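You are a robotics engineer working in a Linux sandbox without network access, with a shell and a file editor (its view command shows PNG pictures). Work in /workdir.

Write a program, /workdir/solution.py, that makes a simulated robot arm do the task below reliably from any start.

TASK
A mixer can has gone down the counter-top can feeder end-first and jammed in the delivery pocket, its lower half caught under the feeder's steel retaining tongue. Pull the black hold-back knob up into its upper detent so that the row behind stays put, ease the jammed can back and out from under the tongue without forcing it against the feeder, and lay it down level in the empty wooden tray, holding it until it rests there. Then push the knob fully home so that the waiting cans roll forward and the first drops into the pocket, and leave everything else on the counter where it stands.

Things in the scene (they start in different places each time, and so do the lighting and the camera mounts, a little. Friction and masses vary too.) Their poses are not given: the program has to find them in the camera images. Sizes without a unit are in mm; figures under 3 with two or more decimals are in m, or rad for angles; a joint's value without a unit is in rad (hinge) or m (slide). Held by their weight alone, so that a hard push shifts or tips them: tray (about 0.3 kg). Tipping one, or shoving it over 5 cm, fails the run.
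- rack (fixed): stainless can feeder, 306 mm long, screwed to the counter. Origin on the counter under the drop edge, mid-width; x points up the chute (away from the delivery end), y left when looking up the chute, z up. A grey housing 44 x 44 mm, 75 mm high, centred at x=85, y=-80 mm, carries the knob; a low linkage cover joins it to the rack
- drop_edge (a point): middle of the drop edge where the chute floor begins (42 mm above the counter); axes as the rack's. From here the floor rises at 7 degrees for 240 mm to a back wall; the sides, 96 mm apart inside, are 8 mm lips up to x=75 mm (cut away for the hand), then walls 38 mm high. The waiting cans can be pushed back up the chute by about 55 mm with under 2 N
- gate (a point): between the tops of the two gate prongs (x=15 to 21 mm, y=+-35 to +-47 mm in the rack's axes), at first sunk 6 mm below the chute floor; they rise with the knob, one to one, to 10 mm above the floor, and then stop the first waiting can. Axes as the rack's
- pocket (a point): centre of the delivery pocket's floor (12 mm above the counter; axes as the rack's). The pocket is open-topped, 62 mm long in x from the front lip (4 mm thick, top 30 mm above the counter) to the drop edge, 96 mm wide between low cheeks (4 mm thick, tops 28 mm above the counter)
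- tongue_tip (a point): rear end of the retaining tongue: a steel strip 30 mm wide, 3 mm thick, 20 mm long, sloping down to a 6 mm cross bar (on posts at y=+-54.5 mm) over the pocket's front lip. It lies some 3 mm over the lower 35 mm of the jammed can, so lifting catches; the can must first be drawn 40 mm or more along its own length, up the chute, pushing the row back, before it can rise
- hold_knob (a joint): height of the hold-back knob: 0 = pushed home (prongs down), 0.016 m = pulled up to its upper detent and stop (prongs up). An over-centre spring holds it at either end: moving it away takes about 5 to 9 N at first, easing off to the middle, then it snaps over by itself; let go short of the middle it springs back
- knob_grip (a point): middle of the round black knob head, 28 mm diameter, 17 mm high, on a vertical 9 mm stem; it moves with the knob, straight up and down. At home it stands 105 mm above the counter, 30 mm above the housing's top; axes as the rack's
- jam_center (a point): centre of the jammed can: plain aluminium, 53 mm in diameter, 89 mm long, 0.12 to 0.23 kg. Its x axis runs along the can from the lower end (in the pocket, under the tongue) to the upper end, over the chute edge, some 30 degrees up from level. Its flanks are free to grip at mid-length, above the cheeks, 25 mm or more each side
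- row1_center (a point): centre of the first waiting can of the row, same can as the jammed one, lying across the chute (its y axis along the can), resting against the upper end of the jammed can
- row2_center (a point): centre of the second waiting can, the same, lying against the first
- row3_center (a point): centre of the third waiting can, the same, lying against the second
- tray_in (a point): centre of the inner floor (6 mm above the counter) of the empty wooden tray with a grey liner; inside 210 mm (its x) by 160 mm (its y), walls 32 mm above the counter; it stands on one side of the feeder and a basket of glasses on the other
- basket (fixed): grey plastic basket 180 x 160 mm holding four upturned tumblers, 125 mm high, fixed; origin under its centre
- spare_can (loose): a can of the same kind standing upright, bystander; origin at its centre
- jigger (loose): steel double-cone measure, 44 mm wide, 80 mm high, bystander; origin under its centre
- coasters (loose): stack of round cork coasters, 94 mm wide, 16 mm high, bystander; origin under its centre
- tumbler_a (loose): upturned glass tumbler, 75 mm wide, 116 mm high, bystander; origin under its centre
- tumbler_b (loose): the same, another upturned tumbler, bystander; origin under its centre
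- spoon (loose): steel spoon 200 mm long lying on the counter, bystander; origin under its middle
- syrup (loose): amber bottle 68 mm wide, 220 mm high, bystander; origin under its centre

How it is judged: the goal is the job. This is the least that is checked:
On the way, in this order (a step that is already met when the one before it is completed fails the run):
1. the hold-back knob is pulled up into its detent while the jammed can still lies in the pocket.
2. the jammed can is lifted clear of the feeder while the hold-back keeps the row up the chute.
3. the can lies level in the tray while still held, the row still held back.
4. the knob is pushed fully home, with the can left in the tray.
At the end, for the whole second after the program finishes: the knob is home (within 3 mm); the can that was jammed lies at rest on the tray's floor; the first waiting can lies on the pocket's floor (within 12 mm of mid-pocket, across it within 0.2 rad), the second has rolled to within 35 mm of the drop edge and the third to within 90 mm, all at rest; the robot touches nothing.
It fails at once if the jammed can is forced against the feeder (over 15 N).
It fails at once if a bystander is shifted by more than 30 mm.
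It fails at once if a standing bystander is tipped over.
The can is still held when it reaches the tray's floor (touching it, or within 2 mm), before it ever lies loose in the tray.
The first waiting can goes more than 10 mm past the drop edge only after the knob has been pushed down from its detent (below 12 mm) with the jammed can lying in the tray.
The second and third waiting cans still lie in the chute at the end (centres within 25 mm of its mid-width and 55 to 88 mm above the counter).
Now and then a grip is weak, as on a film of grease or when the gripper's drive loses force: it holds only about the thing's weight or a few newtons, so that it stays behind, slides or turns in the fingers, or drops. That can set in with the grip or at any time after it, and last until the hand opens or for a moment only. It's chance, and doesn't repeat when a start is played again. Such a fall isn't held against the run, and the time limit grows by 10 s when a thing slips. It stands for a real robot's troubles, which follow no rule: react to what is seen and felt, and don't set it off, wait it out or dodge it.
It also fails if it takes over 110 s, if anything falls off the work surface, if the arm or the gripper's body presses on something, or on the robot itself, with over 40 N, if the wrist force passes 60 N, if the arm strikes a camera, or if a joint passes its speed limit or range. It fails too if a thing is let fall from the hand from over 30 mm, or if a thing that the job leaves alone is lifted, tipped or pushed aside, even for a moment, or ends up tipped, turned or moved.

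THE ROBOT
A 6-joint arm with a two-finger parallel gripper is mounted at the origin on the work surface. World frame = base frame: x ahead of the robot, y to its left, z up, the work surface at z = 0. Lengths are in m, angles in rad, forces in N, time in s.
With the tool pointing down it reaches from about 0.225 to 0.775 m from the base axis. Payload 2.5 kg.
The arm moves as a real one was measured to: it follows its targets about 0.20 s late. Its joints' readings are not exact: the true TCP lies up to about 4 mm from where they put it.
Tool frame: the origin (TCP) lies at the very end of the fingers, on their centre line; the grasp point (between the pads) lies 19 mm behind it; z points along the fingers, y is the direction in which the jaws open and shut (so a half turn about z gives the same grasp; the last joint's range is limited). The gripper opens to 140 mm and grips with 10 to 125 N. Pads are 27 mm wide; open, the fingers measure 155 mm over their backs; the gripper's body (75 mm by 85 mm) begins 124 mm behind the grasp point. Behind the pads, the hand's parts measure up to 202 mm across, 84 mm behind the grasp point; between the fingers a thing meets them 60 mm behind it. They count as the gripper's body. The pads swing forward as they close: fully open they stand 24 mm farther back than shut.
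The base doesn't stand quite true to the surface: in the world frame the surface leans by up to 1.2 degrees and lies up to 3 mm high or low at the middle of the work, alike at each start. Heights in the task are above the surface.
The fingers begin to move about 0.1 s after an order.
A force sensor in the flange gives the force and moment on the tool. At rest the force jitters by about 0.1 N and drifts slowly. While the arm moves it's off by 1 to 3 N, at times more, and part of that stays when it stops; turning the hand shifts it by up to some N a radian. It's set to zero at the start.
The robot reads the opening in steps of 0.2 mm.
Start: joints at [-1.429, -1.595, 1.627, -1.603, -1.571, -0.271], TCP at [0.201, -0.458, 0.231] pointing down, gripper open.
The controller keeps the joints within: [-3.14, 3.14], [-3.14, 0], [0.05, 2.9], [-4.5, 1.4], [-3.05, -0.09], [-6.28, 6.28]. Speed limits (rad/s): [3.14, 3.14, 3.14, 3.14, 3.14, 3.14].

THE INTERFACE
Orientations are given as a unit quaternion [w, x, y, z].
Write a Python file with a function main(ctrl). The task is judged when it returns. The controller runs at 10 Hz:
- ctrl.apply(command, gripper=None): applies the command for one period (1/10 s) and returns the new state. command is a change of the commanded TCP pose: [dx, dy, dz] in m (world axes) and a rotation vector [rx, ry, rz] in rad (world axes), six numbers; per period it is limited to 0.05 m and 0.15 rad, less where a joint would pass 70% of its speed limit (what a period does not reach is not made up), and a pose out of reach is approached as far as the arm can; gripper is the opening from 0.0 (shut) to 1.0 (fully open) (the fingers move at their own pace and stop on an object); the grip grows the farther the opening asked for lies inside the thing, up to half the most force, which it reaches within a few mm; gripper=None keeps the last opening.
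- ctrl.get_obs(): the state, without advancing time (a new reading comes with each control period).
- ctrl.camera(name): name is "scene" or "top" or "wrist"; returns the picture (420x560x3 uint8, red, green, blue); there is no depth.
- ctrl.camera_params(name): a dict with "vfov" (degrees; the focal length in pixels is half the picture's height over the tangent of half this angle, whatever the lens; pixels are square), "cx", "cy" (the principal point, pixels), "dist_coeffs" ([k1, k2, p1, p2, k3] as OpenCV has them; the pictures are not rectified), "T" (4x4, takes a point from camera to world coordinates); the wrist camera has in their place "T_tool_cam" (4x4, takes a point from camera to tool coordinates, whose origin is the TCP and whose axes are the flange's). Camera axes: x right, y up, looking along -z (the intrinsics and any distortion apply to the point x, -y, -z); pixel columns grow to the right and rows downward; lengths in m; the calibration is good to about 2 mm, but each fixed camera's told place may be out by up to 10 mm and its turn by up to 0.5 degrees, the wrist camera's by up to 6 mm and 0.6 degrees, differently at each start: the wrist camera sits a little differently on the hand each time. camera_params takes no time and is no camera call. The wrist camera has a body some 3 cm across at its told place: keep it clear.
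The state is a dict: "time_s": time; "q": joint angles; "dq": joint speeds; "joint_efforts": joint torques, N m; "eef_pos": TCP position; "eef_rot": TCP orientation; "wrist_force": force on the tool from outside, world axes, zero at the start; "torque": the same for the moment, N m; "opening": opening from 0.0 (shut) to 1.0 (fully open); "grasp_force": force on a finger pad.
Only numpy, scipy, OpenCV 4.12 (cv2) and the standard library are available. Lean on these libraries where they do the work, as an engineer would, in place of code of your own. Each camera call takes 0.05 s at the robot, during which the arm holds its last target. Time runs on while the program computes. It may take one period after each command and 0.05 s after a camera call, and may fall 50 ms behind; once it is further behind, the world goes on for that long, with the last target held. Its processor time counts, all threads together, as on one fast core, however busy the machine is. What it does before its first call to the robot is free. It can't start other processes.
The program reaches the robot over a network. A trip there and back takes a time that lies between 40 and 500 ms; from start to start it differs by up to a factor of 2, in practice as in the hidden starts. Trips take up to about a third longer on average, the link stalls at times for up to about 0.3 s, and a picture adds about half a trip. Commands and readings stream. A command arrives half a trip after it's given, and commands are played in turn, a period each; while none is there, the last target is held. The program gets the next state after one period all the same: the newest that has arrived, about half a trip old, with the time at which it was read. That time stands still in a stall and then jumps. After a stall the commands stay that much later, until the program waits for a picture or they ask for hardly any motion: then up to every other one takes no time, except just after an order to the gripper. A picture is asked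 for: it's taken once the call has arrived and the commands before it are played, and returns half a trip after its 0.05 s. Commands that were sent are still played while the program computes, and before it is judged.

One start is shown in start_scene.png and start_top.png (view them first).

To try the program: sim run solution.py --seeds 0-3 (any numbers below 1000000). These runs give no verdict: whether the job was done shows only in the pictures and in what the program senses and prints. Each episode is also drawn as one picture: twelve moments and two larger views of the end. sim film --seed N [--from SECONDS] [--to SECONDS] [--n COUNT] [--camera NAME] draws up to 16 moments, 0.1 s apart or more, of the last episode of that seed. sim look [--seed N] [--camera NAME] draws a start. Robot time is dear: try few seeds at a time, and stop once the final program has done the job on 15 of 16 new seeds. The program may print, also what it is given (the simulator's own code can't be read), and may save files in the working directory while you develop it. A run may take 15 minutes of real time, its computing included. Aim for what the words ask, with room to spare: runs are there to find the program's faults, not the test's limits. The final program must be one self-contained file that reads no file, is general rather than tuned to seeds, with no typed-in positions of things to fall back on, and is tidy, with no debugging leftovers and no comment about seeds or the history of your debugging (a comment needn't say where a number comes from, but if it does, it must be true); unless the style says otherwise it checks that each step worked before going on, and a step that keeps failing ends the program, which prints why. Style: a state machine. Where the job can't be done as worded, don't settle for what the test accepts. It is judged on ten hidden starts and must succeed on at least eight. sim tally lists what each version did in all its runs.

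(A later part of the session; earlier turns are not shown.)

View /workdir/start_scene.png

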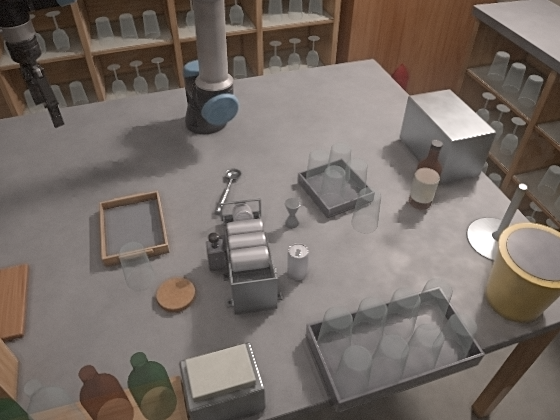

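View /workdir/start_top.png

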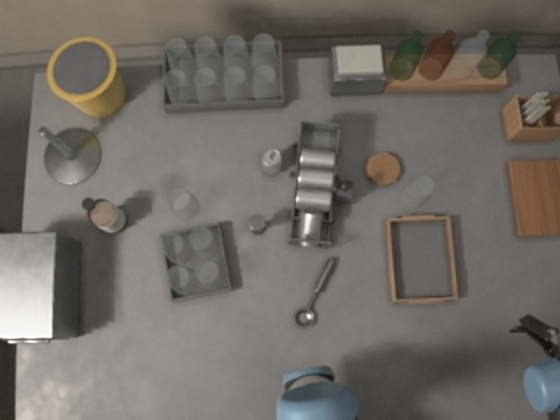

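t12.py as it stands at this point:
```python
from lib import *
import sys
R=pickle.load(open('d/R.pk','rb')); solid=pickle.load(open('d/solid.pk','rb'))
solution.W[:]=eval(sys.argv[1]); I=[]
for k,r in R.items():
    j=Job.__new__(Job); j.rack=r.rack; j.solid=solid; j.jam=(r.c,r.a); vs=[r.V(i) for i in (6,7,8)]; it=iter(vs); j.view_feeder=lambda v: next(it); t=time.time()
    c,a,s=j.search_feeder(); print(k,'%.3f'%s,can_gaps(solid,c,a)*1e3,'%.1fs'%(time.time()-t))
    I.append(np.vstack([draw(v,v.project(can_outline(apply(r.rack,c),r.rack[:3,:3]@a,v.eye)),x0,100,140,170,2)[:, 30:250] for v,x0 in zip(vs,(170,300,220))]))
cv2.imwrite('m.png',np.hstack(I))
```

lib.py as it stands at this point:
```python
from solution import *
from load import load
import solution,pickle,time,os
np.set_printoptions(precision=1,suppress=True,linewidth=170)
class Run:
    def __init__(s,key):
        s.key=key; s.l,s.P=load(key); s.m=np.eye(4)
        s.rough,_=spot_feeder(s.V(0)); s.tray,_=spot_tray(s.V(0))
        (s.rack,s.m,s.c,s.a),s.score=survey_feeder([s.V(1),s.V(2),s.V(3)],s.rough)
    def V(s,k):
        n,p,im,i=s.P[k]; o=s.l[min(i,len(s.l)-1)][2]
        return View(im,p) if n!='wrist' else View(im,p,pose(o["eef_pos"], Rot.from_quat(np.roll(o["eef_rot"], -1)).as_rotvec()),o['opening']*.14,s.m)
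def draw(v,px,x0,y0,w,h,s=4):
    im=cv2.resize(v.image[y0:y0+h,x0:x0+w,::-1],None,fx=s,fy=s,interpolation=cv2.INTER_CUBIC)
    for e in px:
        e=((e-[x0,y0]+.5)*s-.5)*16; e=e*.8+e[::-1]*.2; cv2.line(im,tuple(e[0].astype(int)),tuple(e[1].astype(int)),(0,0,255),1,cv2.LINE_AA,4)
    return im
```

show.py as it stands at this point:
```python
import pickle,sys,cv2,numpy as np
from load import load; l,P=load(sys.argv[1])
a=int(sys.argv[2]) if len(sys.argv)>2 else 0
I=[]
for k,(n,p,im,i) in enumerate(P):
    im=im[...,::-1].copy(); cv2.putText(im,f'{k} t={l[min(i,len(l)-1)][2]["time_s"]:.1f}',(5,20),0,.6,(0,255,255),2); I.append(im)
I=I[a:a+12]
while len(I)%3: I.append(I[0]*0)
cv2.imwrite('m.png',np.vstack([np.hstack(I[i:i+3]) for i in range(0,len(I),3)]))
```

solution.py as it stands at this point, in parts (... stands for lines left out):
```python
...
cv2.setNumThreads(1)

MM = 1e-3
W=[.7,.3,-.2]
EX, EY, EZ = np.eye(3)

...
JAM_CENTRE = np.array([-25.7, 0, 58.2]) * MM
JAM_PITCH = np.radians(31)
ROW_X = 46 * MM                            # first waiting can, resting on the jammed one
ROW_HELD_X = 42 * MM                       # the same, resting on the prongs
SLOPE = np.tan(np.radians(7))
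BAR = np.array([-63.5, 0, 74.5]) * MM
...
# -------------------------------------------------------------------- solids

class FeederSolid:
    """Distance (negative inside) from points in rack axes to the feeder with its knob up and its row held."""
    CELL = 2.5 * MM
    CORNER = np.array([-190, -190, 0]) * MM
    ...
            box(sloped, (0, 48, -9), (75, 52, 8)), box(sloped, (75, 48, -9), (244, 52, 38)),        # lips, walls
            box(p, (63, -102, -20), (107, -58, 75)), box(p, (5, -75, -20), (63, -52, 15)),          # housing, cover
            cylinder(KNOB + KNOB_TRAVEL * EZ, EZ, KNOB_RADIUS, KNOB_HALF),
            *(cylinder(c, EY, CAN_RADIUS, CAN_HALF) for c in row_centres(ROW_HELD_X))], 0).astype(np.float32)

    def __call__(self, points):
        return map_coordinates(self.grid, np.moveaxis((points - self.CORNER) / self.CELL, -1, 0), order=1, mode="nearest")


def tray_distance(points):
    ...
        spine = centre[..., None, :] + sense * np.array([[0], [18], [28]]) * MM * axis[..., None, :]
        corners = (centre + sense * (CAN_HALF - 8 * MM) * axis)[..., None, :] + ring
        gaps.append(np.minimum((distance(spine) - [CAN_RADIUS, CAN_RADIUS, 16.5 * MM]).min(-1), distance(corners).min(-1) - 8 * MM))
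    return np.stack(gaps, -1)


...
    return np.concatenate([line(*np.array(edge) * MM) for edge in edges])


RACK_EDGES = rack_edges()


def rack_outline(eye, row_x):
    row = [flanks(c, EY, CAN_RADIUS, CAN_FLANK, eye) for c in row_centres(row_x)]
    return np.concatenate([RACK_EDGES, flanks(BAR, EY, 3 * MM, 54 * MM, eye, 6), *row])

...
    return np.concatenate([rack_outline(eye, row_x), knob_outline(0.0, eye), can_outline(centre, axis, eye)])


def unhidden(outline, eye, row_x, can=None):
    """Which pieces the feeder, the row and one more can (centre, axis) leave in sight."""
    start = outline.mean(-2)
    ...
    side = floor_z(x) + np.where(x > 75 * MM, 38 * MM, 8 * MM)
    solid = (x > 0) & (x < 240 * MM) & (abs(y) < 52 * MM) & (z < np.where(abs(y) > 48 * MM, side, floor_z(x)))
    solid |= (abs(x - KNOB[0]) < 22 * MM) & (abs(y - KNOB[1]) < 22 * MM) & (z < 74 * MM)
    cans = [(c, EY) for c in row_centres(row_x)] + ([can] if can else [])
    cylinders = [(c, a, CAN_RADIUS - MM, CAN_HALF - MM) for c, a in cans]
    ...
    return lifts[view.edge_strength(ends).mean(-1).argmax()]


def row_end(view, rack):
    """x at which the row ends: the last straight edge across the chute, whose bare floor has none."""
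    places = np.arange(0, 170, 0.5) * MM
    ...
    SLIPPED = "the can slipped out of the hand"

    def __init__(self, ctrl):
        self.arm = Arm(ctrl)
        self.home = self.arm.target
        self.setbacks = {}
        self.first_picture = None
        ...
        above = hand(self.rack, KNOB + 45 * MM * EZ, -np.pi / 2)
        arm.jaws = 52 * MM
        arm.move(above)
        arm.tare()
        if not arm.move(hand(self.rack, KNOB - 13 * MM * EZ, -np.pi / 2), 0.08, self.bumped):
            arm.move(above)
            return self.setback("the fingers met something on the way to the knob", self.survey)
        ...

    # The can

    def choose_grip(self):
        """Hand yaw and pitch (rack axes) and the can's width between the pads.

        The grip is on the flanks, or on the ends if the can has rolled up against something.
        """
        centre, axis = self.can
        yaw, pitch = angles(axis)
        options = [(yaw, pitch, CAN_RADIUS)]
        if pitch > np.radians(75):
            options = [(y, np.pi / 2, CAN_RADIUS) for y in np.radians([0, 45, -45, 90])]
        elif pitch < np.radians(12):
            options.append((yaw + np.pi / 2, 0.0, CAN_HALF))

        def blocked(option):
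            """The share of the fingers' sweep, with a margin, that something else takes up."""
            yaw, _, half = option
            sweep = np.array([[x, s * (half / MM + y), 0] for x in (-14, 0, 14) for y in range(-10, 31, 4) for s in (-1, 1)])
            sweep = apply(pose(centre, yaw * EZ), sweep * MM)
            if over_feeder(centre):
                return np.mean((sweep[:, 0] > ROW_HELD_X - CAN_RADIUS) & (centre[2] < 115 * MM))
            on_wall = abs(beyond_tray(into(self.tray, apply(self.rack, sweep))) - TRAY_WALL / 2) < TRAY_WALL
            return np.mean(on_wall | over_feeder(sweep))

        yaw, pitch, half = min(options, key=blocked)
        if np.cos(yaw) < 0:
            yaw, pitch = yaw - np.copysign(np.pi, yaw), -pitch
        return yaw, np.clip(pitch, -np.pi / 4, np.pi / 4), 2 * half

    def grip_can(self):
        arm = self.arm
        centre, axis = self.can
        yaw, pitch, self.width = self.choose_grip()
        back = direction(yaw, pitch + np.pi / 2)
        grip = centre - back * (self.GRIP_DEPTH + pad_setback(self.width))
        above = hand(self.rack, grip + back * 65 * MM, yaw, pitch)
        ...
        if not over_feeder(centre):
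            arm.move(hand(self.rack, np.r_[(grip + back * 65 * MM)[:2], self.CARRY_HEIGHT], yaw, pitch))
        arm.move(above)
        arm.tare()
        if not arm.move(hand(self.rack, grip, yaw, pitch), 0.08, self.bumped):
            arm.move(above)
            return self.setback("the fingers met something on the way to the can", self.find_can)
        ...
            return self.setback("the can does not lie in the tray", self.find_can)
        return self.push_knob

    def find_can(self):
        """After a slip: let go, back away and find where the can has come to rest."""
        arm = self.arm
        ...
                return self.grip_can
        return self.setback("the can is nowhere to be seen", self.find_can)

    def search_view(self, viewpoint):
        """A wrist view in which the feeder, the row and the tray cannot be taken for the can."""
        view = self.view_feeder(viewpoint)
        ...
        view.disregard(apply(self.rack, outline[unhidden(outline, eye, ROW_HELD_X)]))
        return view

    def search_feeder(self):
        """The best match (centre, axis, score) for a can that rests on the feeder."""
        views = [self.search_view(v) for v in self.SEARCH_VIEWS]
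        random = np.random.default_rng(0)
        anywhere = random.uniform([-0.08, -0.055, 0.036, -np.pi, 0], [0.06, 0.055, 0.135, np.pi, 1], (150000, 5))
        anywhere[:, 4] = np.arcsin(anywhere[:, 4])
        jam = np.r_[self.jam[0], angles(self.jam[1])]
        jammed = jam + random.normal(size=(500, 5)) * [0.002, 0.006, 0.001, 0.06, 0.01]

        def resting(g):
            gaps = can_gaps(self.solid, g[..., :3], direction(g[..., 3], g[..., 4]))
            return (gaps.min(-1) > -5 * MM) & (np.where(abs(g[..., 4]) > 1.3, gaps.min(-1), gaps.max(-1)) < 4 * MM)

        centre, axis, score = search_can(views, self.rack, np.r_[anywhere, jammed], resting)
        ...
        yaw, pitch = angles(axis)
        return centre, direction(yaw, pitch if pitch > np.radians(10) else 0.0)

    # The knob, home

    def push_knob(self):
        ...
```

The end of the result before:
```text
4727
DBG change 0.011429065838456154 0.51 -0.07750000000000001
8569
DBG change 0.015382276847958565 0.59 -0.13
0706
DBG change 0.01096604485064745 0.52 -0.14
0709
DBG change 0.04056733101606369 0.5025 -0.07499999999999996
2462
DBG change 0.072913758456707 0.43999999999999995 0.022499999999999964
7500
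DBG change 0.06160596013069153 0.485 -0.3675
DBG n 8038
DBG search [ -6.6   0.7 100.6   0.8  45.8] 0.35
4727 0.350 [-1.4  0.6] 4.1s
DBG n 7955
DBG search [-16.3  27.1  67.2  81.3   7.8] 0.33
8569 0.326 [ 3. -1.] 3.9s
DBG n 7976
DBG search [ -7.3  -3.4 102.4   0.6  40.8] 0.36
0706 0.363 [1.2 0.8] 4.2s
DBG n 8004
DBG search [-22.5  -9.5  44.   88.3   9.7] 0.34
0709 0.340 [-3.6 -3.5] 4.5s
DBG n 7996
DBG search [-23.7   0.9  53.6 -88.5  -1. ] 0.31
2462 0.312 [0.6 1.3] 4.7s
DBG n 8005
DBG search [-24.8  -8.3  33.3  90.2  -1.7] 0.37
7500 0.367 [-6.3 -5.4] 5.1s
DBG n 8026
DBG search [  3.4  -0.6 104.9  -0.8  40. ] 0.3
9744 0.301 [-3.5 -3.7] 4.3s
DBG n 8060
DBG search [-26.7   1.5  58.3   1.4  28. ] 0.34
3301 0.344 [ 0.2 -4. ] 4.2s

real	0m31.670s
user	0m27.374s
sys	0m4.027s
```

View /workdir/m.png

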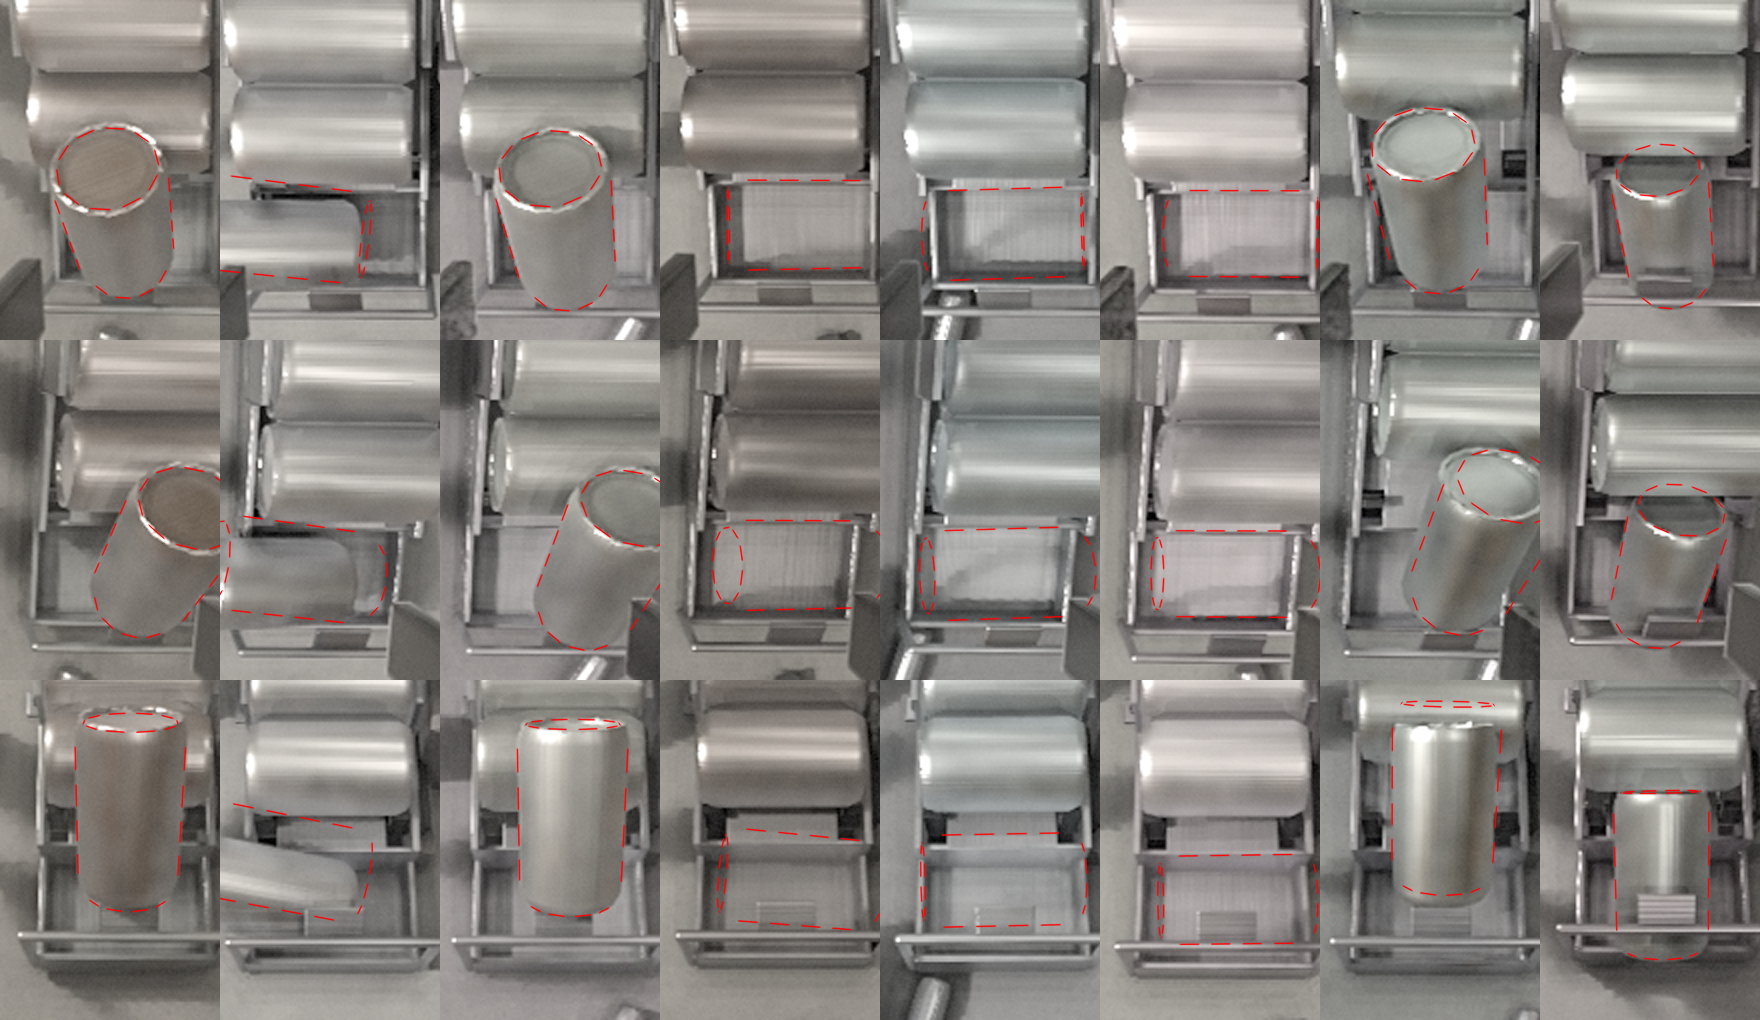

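```bash
cd /workdir; python3 - <<'E'
s=open('solution.py').read()
def rep(a,b):
    global s
    assert s.count(a)==1,a
    s=s.replace(a,b)
def between(a,b,new):
    global s
    i=s.index(a); j=s.index(b,i); s=s[:i]+new+s[j:]
rep(''',
            *(cylinder(c, EY, CAN_RADIUS, CAN_HALF) for c in row_centres(ROW_HELD_X))], 0).astype(np.float32)''','''], 0).astype(np.float32)
        self.row_x = ROW_X''')
rep('to the feeder with its knob up and its row held."""','to the feeder, knob up, and to the row at row_x."""')
rep('''        return map_coordinates(self.grid, np.moveaxis((points - self.CORNER) / self.CELL, -1, 0), order=1, mode="nearest")
''','''        x, y, z = np.moveaxis(points, -1, 0)
        row = np.min([np.hypot(x - c[0], z - c[2]) for c in row_centres(self.row_x)], 0) - CAN_RADIUS
        rack = map_coordinates(self.grid, np.moveaxis((points - self.CORNER) / self.CELL, -1, 0), order=1, mode="nearest")
        return np.minimum(rack, np.maximum(row, abs(y) - CAN_HALF))
''')
rep('''def row_end''','''def row_start(views, rack):
    """x of the first waiting can while the row is held back."""
    places = np.arange(39, 90, 0.5) * MM
    centres = np.array([row_centres(x) for x in places])
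    axes = np.broadcast_to(EY, centres.shape)
    scores = [v.match(apply(rack, flanks(centres, axes, CAN_RADIUS, CAN_FLANK, into(rack, v.eye)))).mean(-1) for v in views]
    return places[np.sum(scores, 0).argmax()]


def row_end''')
rep('''RACK_EDGES = rack_edges()
''','''RACK_EDGES = rack_edges()
POCKET_EDGES = np.concatenate([line(*np.array(edge) * MM) for edge in (
    ((0, -48, 42), (0, 48, 42)), ((0, -48, 12), (0, 48, 12)), ((-62, -48, 12), (-62, 48, 12)),
    ((-62, -48, 12), (0, -48, 12)), ((-62, 48, 12), (0, 48, 12)))])
''')
between('    def search_view','    def search_feeder','''    def disregard_feeder(self, views):
        """Keep the feeder, the row and the tray from being taken for the can."""
        for view in views:
            eye = into(self.rack, view.eye)
            outline = np.concatenate([rack_outline(eye, self.solid.row_x), POCKET_EDGES])
            view.disregard(apply(self.rack, outline[unhidden(outline, eye, self.solid.row_x)]))

''')
rep('''        views = [self.search_view(v) for v in self.SEARCH_VIEWS]
''','''        views = [self.view_feeder(v) for v in self.SEARCH_VIEWS]
        self.solid.row_x = row_start(views, self.rack)
        print("DBG rowx", self.solid.row_x)
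        self.disregard_feeder(views)
''')
rep('''random.uniform([-0.08, -0.055, 0.036, -np.pi, 0], [0.06, 0.055, 0.135, np.pi, 1], (150000, 5))
        anywhere[:, 4] = np.arcsin(anywhere[:, 4])
''','''random.uniform([-0.06, -0.035, 0.045, -0.7, -0.3], [0.06, 0.035, 0.135, 0.7, 1.8], (60000, 5))
''')
rep('''        return np.stack(gaps, -1)''' if False else '''            return (gaps.min(-1) > -5 * MM) & (np.where(abs(g[..., 4]) > 1.3, gaps.min(-1), gaps.max(-1)) < 4 * MM)''','''            return (gaps.min(-1) > -5 * MM) & (np.where(abs(g[..., 4]) > 1.3, gaps.min(-1), gaps.max(-1)) < 5 * MM)''')
open('solution.py','w').write(s)
E
sed -i 's/solid=pickle.load(open(.d\/solid.pk.,.rb.))/solid=FeederSolid()/' t12.py; export OMP_NUM_THREADS=1;  python3 t12.py "[.85,.15,-.1]" | grep -v "DBG n" | paste - - -; python3 t12.py "[.7,.3,-.2]" | grep -v "DBG n"| paste - - -
```

View /workdir/m.png

```text
DBG rowx 0.04	DBG search [ -6.6   0.6 100.2   0.4  45.8] 0.4	4727 0.402 [-1.6 -0.9] 3.1s
DBG rowx 0.039	DBG search [ 34.5 -16.3 131.3  -1.2   3. ] 0.28	8569 0.283 [5. 5.] 3.3s
DBG rowx 0.0405	DBG search [ -7.5  -3.4 102.2   0.8  40.6] 0.41	0706 0.406 [ 1.  -0.1] 3.2s
DBG rowx 0.0395	DBG search [ 33.  -15.7 128.6  -1.1   4.2] 0.29	0709 0.289 [2.4 2.4] 3.3s
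DBG rowx 0.0395	DBG search [-13.4   6.2  67.7 -42.5  68. ] 0.29	2462 0.285 [-5.  -3.9] 3.9s
DBG rowx 0.04	DBG search [-16.3   6.7  71.5 -41.5  67.1] 0.28	7500 0.280 [0.1 0.1] 3.2s
DBG rowx 0.039	DBG search [  2.9  -1.2 106.6  -2.3  36.2] 0.31	9744 0.311 [-4.  -4.2] 3.3s
DBG rowx 0.046	DBG search [-27.2   1.5  56.1  -0.   28.2] 0.37	3301 0.366 [ 0.2 -0.2] 3.3s
DBG rowx 0.04	DBG search [ -6.6   0.6 100.2   1.   45.9] 0.33	4727 0.335 [-1.7 -0.8] 3.3s
DBG rowx 0.039	DBG search [-17.8   6.3  71.3 -28.5  78.8] 0.26	8569 0.256 [-1.5  2.9] 3.6s
DBG rowx 0.0405	DBG search [ -7.5  -3.4 102.3   0.6  40.6] 0.35	0706 0.352 [ 1.2 -0. ] 3.5s
DBG rowx 0.0395	DBG search [-14.1   6.3  68.2 -40.4  68. ] 0.26	0709 0.259 [-3.9 -3.3] 3.1s
DBG rowx 0.0395	DBG search [-13.1   6.3  68.4 -41.5  68.3] 0.27	2462 0.267 [-4.8 -4. ] 3.1s
DBG rowx 0.04	DBG search [-16.5   6.6  71.  -40.9  67.4] 0.26	7500 0.259 [-0.1  0.1] 3.6s
DBG rowx 0.039	DBG search [  3.   -1.1 106.   -2.3  36.5] 0.28	9744 0.278 [-4.5 -4.7] 3.1s
DBG rowx 0.046	DBG search [-27.2   1.5  56.2  -0.1  28.3] 0.31	3301 0.309 [ 0.2 -0.2] 3.8s
```

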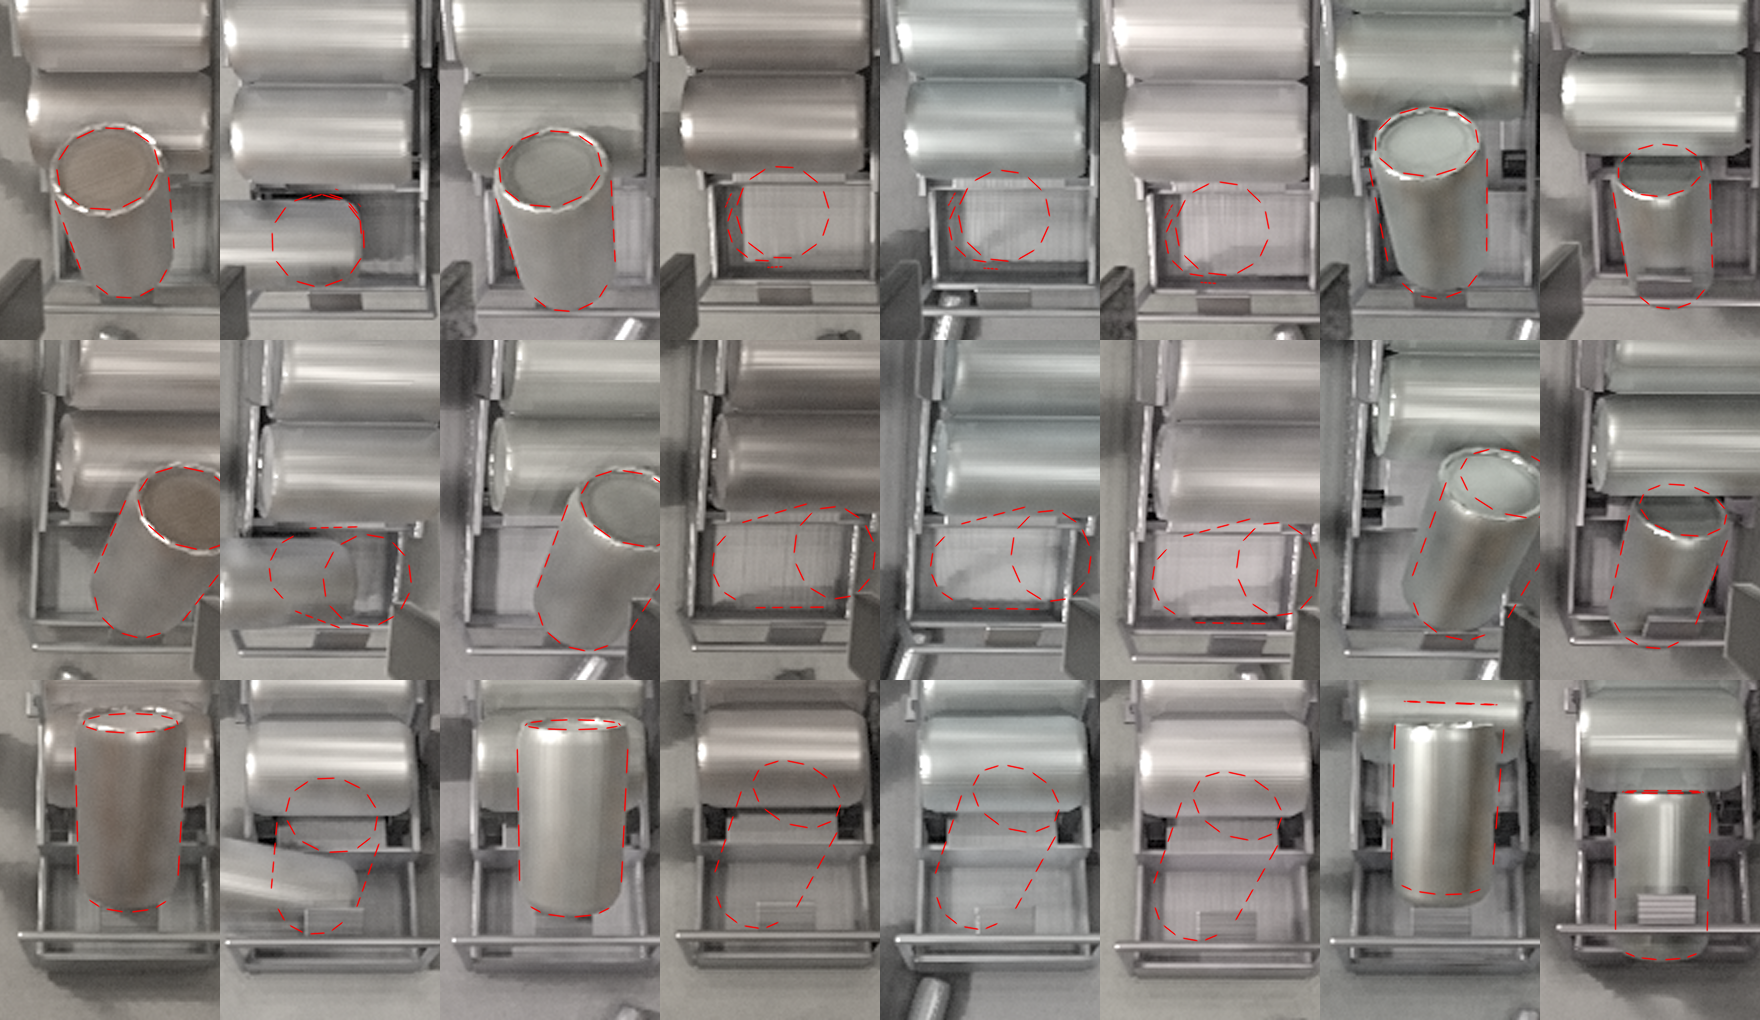

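```bash
cd /workdir; cat > t13.py <<'E'
from lib import *
R=pickle.load(open('d/R.pk','rb'))
for k in ('9744','4727','3301','7500'):
    r=R[k]; places=np.arange(36,95,1.5)*MM; centres=np.array([row_centres(x) for x in places]); axes=np.broadcast_to(EY,centres.shape)
    for f in (lambda e:flanks(centres,axes,CAN_RADIUS,CAN_FLANK,e),lambda e:can_outline(centres,axes,e)):
      print(k,(100*np.mean([r.V(i).match(apply(r.rack,f(into(r.rack,r.V(i).eye)))).mean(-1) for i in (6,7,8)],0)).astype(int))
E
python3 t13.py; python3 show.py 9744 5
```

View /workdir/m.png

```text
9744 [43 44 44 39 29 27 30 33 34 31 35 28 27 27 27 24 21 26 26 24 31 36 30 36 32 25 35 34 30 26 21 27 33 30 30 35 40 41 37 25]
9744 [44 45 44 42 38 36 36 38 40 38 40 37 36 37 36 35 35 39 39 38 41 43 42 45 42 37 43 43 41 39 36 36 39 38 37 39 42 41 39 33]
4727 [35 29 42 49 29 22 26 24 19 22 19 23 26 28 38 36 34 29 27 26 27 31 27 24 24 23 27 33 33 37 39 36 34 34 32 31 27 32 42 28]
4727 [41 38 45 49 40 35 37 35 33 33 31 32 34 36 41 40 38 36 33 31 31 33 31 29 30 29 32 34 34 36 37 36 35 35 35 34 32 35 40 33]
3301 [41 43 45 45 47 37 59 62 41 30 30 26 22 23 29 30 37 43 43 41 35 29 30 33 32 34 31 30 27 27 29 32 33 29 32 36 37 38 35 34]
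3301 [42 43 45 45 47 44 54 56 45 38 38 37 35 34 37 37 41 44 44 42 39 36 34 35 35 36 35 34 32 32 33 34 34 32 33 36 37 37 36 36]
7500 [32 31 45 50 36 39 41 38 35 29 25 34 36 31 36 40 36 30 25 25 25 28 31 24 22 24 24 23 23 25 26 27 25 26 27 26 26 29 42 31]
7500 [42 44 50 53 44 45 47 45 43 39 36 40 40 39 40 41 39 36 33 32 31 33 35 32 32 33 33 32 31 32 33 34 33 33 34 33 34 35 42 35]
```

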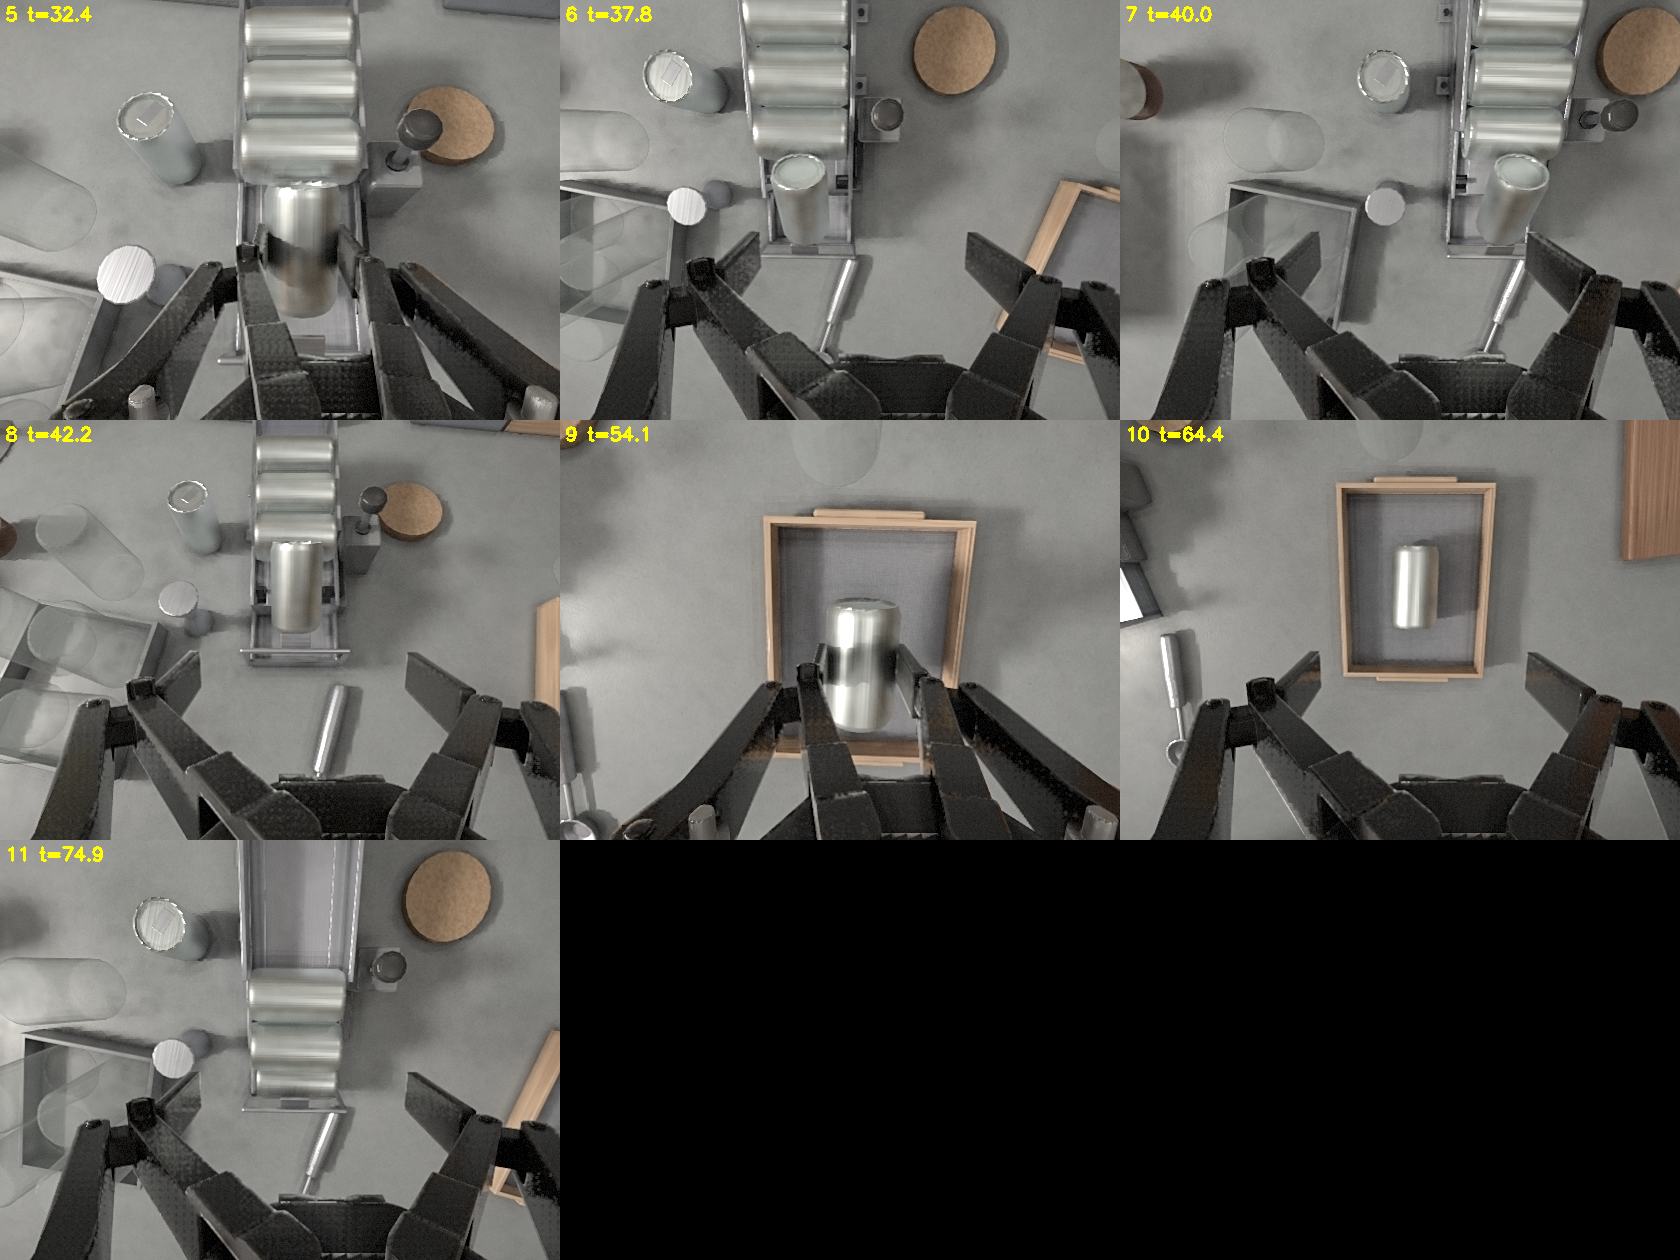

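```bash
cd /workdir; python3 - <<'E'
s=open('solution.py').read()
def rep(a,b):
    global s
    assert s.count(a)==1,a
    s=s.replace(a,b)
def between(a,b,new):
    global s
    i=s.index(a); j=s.index(b,i); s=s[:i]+new+s[j:]
between('def row_start','def row_end','')
rep("\n        self.row_x = ROW_X","")
rep("def __call__(self, points):","def __call__(self, points, row_x=ROW_HELD_X):")
rep("row_centres(self.row_x)","row_centres(row_x)")
rep("ROW_HELD_X = 42 * MM                       # the same, resting on the prongs","ROW_HELD_X = 40 * MM                       # the same, resting on the prongs\nROW_BACK_X = 90 * MM                       # the same, pushed back by a drawn can")
rep("W=[.7,.3,-.2]","W=[.85,.15,-.1]")
between('def rack_outline','def unhidden','''def rack_outline(eye):
    return np.concatenate([RACK_EDGES, flanks(BAR, EY, 3 * MM, 54 * MM, eye, 6)])


def jam_outline(eye, centre, axis, row_x):
    """The feeder as it is found: knob home, can jammed, the row behind it."""
    row = [flanks(c, EY, CAN_RADIUS, CAN_FLANK, eye) for c in row_centres(row_x)]
    return np.concatenate([rack_outline(eye), knob_outline(0.0, eye), can_outline(centre, axis, eye), *row])


''')
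between('    def find_can','    # The knob, home','''    # A can that has slipped

    def find_can(self):
        """Let go, back away and find where the can has come to rest."""
        arm = self.arm
        near_feeder = over_feeder(into(self.rack, arm.tool[:3, 3]), 40 * MM)
        arm.set_jaws(self.width + 22 * MM)
        if arm.target[2, 3] < 120 * MM:
            arm.shift(-70 * MM * arm.target[:3, 2], 0.2)
        self.rise(self.CARRY_HEIGHT)
        searches = [self.search_feeder, self.search_counter]
        for search in searches if near_feeder else searches[::-1]:
            self.can = search()
            if self.can:
                return self.grip_can
        self.rise(self.CARRY_HEIGHT)
        return self.setback("the can is not to be seen where it could be gripped", self.find_can)

    def search_view(self, viewpoint):
        """A wrist view in which the feeder and the tray cannot be taken for the can."""
        view = self.view_from(viewpoint)
        eye = into(self.rack, view.eye)
        outline = np.concatenate([rack_outline(eye), POCKET_EDGES])
        view.disregard(apply(self.rack, outline[unhidden(outline, eye, ROW_HELD_X)]))
        return view

    def search_feeder(self):
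        """The can's centre and axis if it rests on the feeder, roughly lengthwise or on end; else None."""
        views = [self.search_view(v) for v in self.SEARCH_VIEWS]
        random = np.random.default_rng(0)
        anywhere = random.uniform([-0.06, -0.03, 0.045, -0.6, -0.2], [0.05, 0.03, 0.135, 0.6, 1.8], (40000, 5))
        jam = np.r_[self.jam[0], angles(self.jam[1])]
        jammed = jam + random.normal(size=(500, 5)) * [0.002, 0.006, 0.001, 0.06, 0.01]

        def resting(g):
            """Not inside anything, and borne at both halves or on end; the row may be held or pushed back."""
            can = g[..., :3], direction(g[..., 3], g[..., 4])
            gaps = can_gaps(self.solid, *can)
            borne = np.where(abs(g[..., 4]) > 1.3, gaps.min(-1), gaps.max(-1)) < 5 * MM
            return borne & (can_gaps(lambda p: self.solid(p, ROW_BACK_X), *can).min(-1) > -5 * MM)

        centre, axis, score = search_can(views, self.rack, np.r_[anywhere, jammed], resting)
        yaw, pitch = angles(axis)
        if np.linalg.norm((centre - jam[:3])[::2]) < 6 * MM and abs(pitch - jam[4]) < 0.09 and abs(yaw) < 0.3:
            # Back in the jam, where the feeder fixes its height and pitch better than these pictures do.
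            centre, axis = np.array([jam[0], centre[1], jam[2]]), direction(yaw, jam[4])
        return (centre, axis) if score > 0.32 else None

    def search_counter(self):
        """The can's centre and axis if it has fallen on the counter or into the tray; else None."""
        arm = self.arm
        self.rise(self.home[2, 3])
        arm.jaws = FULL_OPENING
        arm.move(self.home)
        arm.settle()
        spot = spot_newcomer(self.first_picture, arm.overhead(), self.rack)
        if spot is None:
            return None
        spot = into(self.rack, spot) * [1, 1, 0]
        views = [self.search_view((spot + np.array(offset) * MM,)) for offset in ((-80, -50, 200), (-30, 50, 200))]
        random = np.random.default_rng(0)
        guesses = random.uniform([-0.06, -0.06, -0.004, 0, 0], [0.06, 0.06, 0.012, np.pi, 0], (14000, 5)) + np.r_[spot, 0, 0]
        guesses[:1000, 4] = np.pi / 2                              # standing
        guesses[1000:4000, 4] = random.uniform(-0.5, 0.5, 3000)    # one end propped up
        guesses[:, 2] += rest_height(guesses[:, 4])

        def resting(g):
            clear = can_gaps(self.solid, g[..., :3], direction(g[..., 3], g[..., 4])).min(-1) > -5 * MM
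            return clear & (abs(g[..., 2] - rest_height(g[..., 4]) - 3 * MM) < 12 * MM)

        centre, axis, score = search_can(views, self.rack, guesses, resting)
        yaw, pitch = angles(axis)
        return (centre, direction(yaw, pitch if pitch > np.radians(10) else 0.0)) if score > 0.38 else None

''')
s=s.replace("view_feeder","view_from")
between('    def choose_grip','    def grip_can','''    def choose_grip(self):
        """The grip with room for the fingers: hand pose (rack axes) and the can's width between the pads.

        The first choice is on the flanks, square to the axis; a can that has rolled up
        against something is taken by its ends.
        """
        centre, axis = self.can
        yaw, pitch = angles(axis)
        if pitch > np.radians(75):
            options = [(y, np.pi / 4, CAN_RADIUS) for y in np.radians([0, 45, -45, 90, -90])]
        else:
            options = [(yaw, p, CAN_RADIUS) for p in (min(pitch, np.pi / 4), pitch / 2, 0.0)]
        if pitch < np.radians(12):
            options.append((yaw + np.pi / 2, 0.0, CAN_HALF))
        to_tray = np.linalg.inv(self.tray) @ self.rack
        grips = []
        for yaw, pitch, half in options:
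            if np.cos(yaw) < -1e-6:
                yaw, pitch = yaw + np.pi, -pitch
            setback = pad_setback(2 * half)
            grip = hand(np.eye(4), centre, yaw, pitch) @ pose((self.GRIP_DEPTH + setback) * EZ)
            sweep = np.array([(x * MM, s * (half + y * MM), -setback - z * MM) for x in (-13, 0, 13)
                              for y in range(-10, 21, 3) for z in (0, 10, 20, 35) for s in (-1, 1)])
            sweep = apply(grip, sweep)
            room = min(self.solid(sweep).min(), tray_distance(apply(to_tray, sweep)).min() - 4 * MM)
            grips.append((min(room, 4 * MM), grip, 2 * half))
        room, grip, width = max(grips, key=lambda g: g[0])
        print("DBG room", [round(g[0] * 1e3, 1) for g in grips])
        if room < -4 * MM:
            raise GiveUp("the can lies where the fingers have no room to grip it")
        return grip, width

''')
between("        yaw, pitch, self.width = self.choose_grip()","        arm.tare()\n        if not arm.move(hand(self.rack, grip","""        grip, self.width = self.choose_grip()
        grip = self.rack @ grip
        above = grip @ pose(-65 * MM * EZ)
        in_feeder = over_feeder(centre)
        arm.jaws = self.width + (22 if in_feeder else 28) * MM
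        if not in_feeder:
            arm.move(pose((self.CARRY_HEIGHT - above[2, 3]) * EZ) @ above)
        arm.move(above, 0.4 if in_feeder else 0.15)
""")
rep("arm.move(hand(self.rack, grip, yaw, pitch), 0.08, self.bumped)","arm.move(grip, 0.06, self.bumped)")
rep("        self.arm = Arm(ctrl)\n","        self.solid = FeederSolid()\n        self.arm = Arm(ctrl)\n")
rep('to the feeder, knob up, and to the row at row_x."""','to the feeder, knob up, and to the row."""')
open('solution.py','w').write(s)
E
sed -i 's/view_feeder/view_from/; s/c,a,s=j.search_feeder(); print(k,.*/res=j.search_feeder(); print(k,res is not None,"%.1fs"%(time.time()-t)); c,a=res or (r.c,r.a)/' t12.py
cat > t14.py <<'E'
from lib import *
import sys
R=pickle.load(open('d/R.pk','rb')); solid=FeederSolid(); solution.W[:]=eval(sys.argv[1]); I=[]
R['7712']=Run('7712')
class A:
    home=0; target=np.eye(4)
    def move(s,*a):pass
    def settle(s):pass
    def shift(s,*a):pass
for k,ids in (('0709',(9,10,11)),('2462',(9,10,11)),('7500',(9,10,11)),('7712',(6,7,8))):
    r=R[k]; j=Job.__new__(Job); j.rack=r.rack; j.solid=solid; j.arm=A(); j.home=np.eye(4); j.first_picture=r.V(0); j.arm.overhead=lambda:r.V(ids[0]); j.tray=pose(r.rack[:3,3]-r.rough[:3,3])@r.tray
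    vs=[r.V(i) for i in ids[1:]]; it=iter(vs); j.view_from=lambda v: next(it); c,a=j.can=j.search_counter(); print(j.choose_grip()[1])
    o=[v.project(can_outline(apply(r.rack,c),r.rack[:3,:3]@a,v.eye)) for v in vs]
    I.append(np.vstack([draw(v,p,int(p[...,0].mean())-55,int(p[...,1].mean())-55,110,110,4) for v,p in zip(vs,o)]))
cv2.imwrite('m2.png',np.hstack(I))
for can in ((R['3301'].c,R['3301'].a),(np.array([-6.6,.6,100.2])*MM,direction(0,.8)),(np.array([-2,0,96])*MM,direction(0,.6))):
    j.can=can; print(j.choose_grip()[1],under_tongue(*can))
for key in ('2895','7014','2633','5911'):
    r=Run(key); T,_=survey_tray(r.V(6),pose(r.rack[:3,3]-r.rough[:3,3])@r.tray)
    x, y, yaw = np.meshgrid(np.arange(-60, 61, 6) * MM, np.arange(-54, 55, 4) * MM, np.radians([-8, 0, 8, 82, 90, 98]))
    g=np.stack([x, y, 0 * x + .0325, yaw, 0 * x], -1).reshape(-1, 5)
    search_can([r.V(7)],T,g,lambda g: (abs(g[..., 2] - .0325) < 6 * MM) & (abs(g[..., 4]) < 0.1))
r=R['0706']; T,_=survey_tray(r.V(10),pose(r.rack[:3,3]-r.rough[:3,3])@r.tray); print('empty');search_can([r.V(10)],T,g,lambda g: (abs(g[..., 2] - .0325) < 6 * MM) & (abs(g[..., 4]) < 0.1))
E
export OMP_NUM_THREADS=1;  python3 t12.py "[.85,.15,-.1]" | grep -v "DBG n" | paste - - ;python3 t14.py "[.85,.15,-.1]" | grep -v "DBG n"
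```

View /workdir/m2.png

```text
DBG search [ -6.6   0.6 100.5   0.6  45.9] 0.41	4727 True 4.6s
DBG search [ 34.2 -16.5 130.5   1.3   3.5] 0.29	8569 False 4.3s
DBG search [ -7.2  -3.5 102.8   0.7  40.8] 0.42	0706 True 4.4s
DBG search [ 33.1 -15.4 128.4  -0.4   3.9] 0.3	0709 False 4.3s
DBG search [-15.    4.7  63.  -28.9  70.9] 0.31	2462 False 4.8s
DBG search [-16.3  10.3  69.3 -39.4  68.9] 0.28	7500 False 5.6s
DBG search [ 5.  -0.3 89.9 -1.2 43.9] 0.42	9744 True 5.6s
DBG search [-27.3   1.5  56.9  -0.3  28.2] 0.4	3301 True 5.7s
DBG change 0.04056733101606369 0.5025 -0.07499999999999996
DBG search [ -66.5 -124.6   26.7  155.2   -4. ] 0.55
DBG room [4.0, 4.0, 4.0, 4.0]
0.053
DBG change 0.072913758456707 0.43999999999999995 0.022499999999999964
DBG search [-111.8   69.6   40.   167.5  -10.2] 0.5
DBG room [4.0, 4.0, 4.0, np.float64(-0.3)]
0.053
DBG change 0.06160596013069153 0.485 -0.3675
DBG search [ -32.2 -388.1   34.9   22.4   -1.9] 0.56
DBG room [np.float64(-6.6), np.float64(-6.6), np.float64(-6.6), np.float64(-0.8)]
0.089
DBG change 0.048505958169698715 0.55 -0.2625
DBG search [ -14.9 -298.6   32.1  168.9    6.9] 0.44
DBG room [np.float64(-6.7), np.float64(-6.7), np.float64(-6.7), np.float64(0.0)]
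0.089
DBG room [np.float64(3.8), np.float64(3.0), 4.0]
0.053 True
DBG room [4.0, 4.0, 4.0]
0.053 True
DBG room [4.0, 4.0, 4.0]
0.053 False
DBG search [-0.2  0.9 34.2  2.7  3.6] 0.44
DBG search [ 0.9  0.1 36.4 -0.8  3.6] 0.49
DBG search [ 0.8 -0.6 30.4 -0.1  3.3] 0.48
DBG search [ 0.4  0.  32.8  0.   3.1] 0.51
empty
DBG search [-76.1  35.4  30.   90.5  -4.7] 0.44
```

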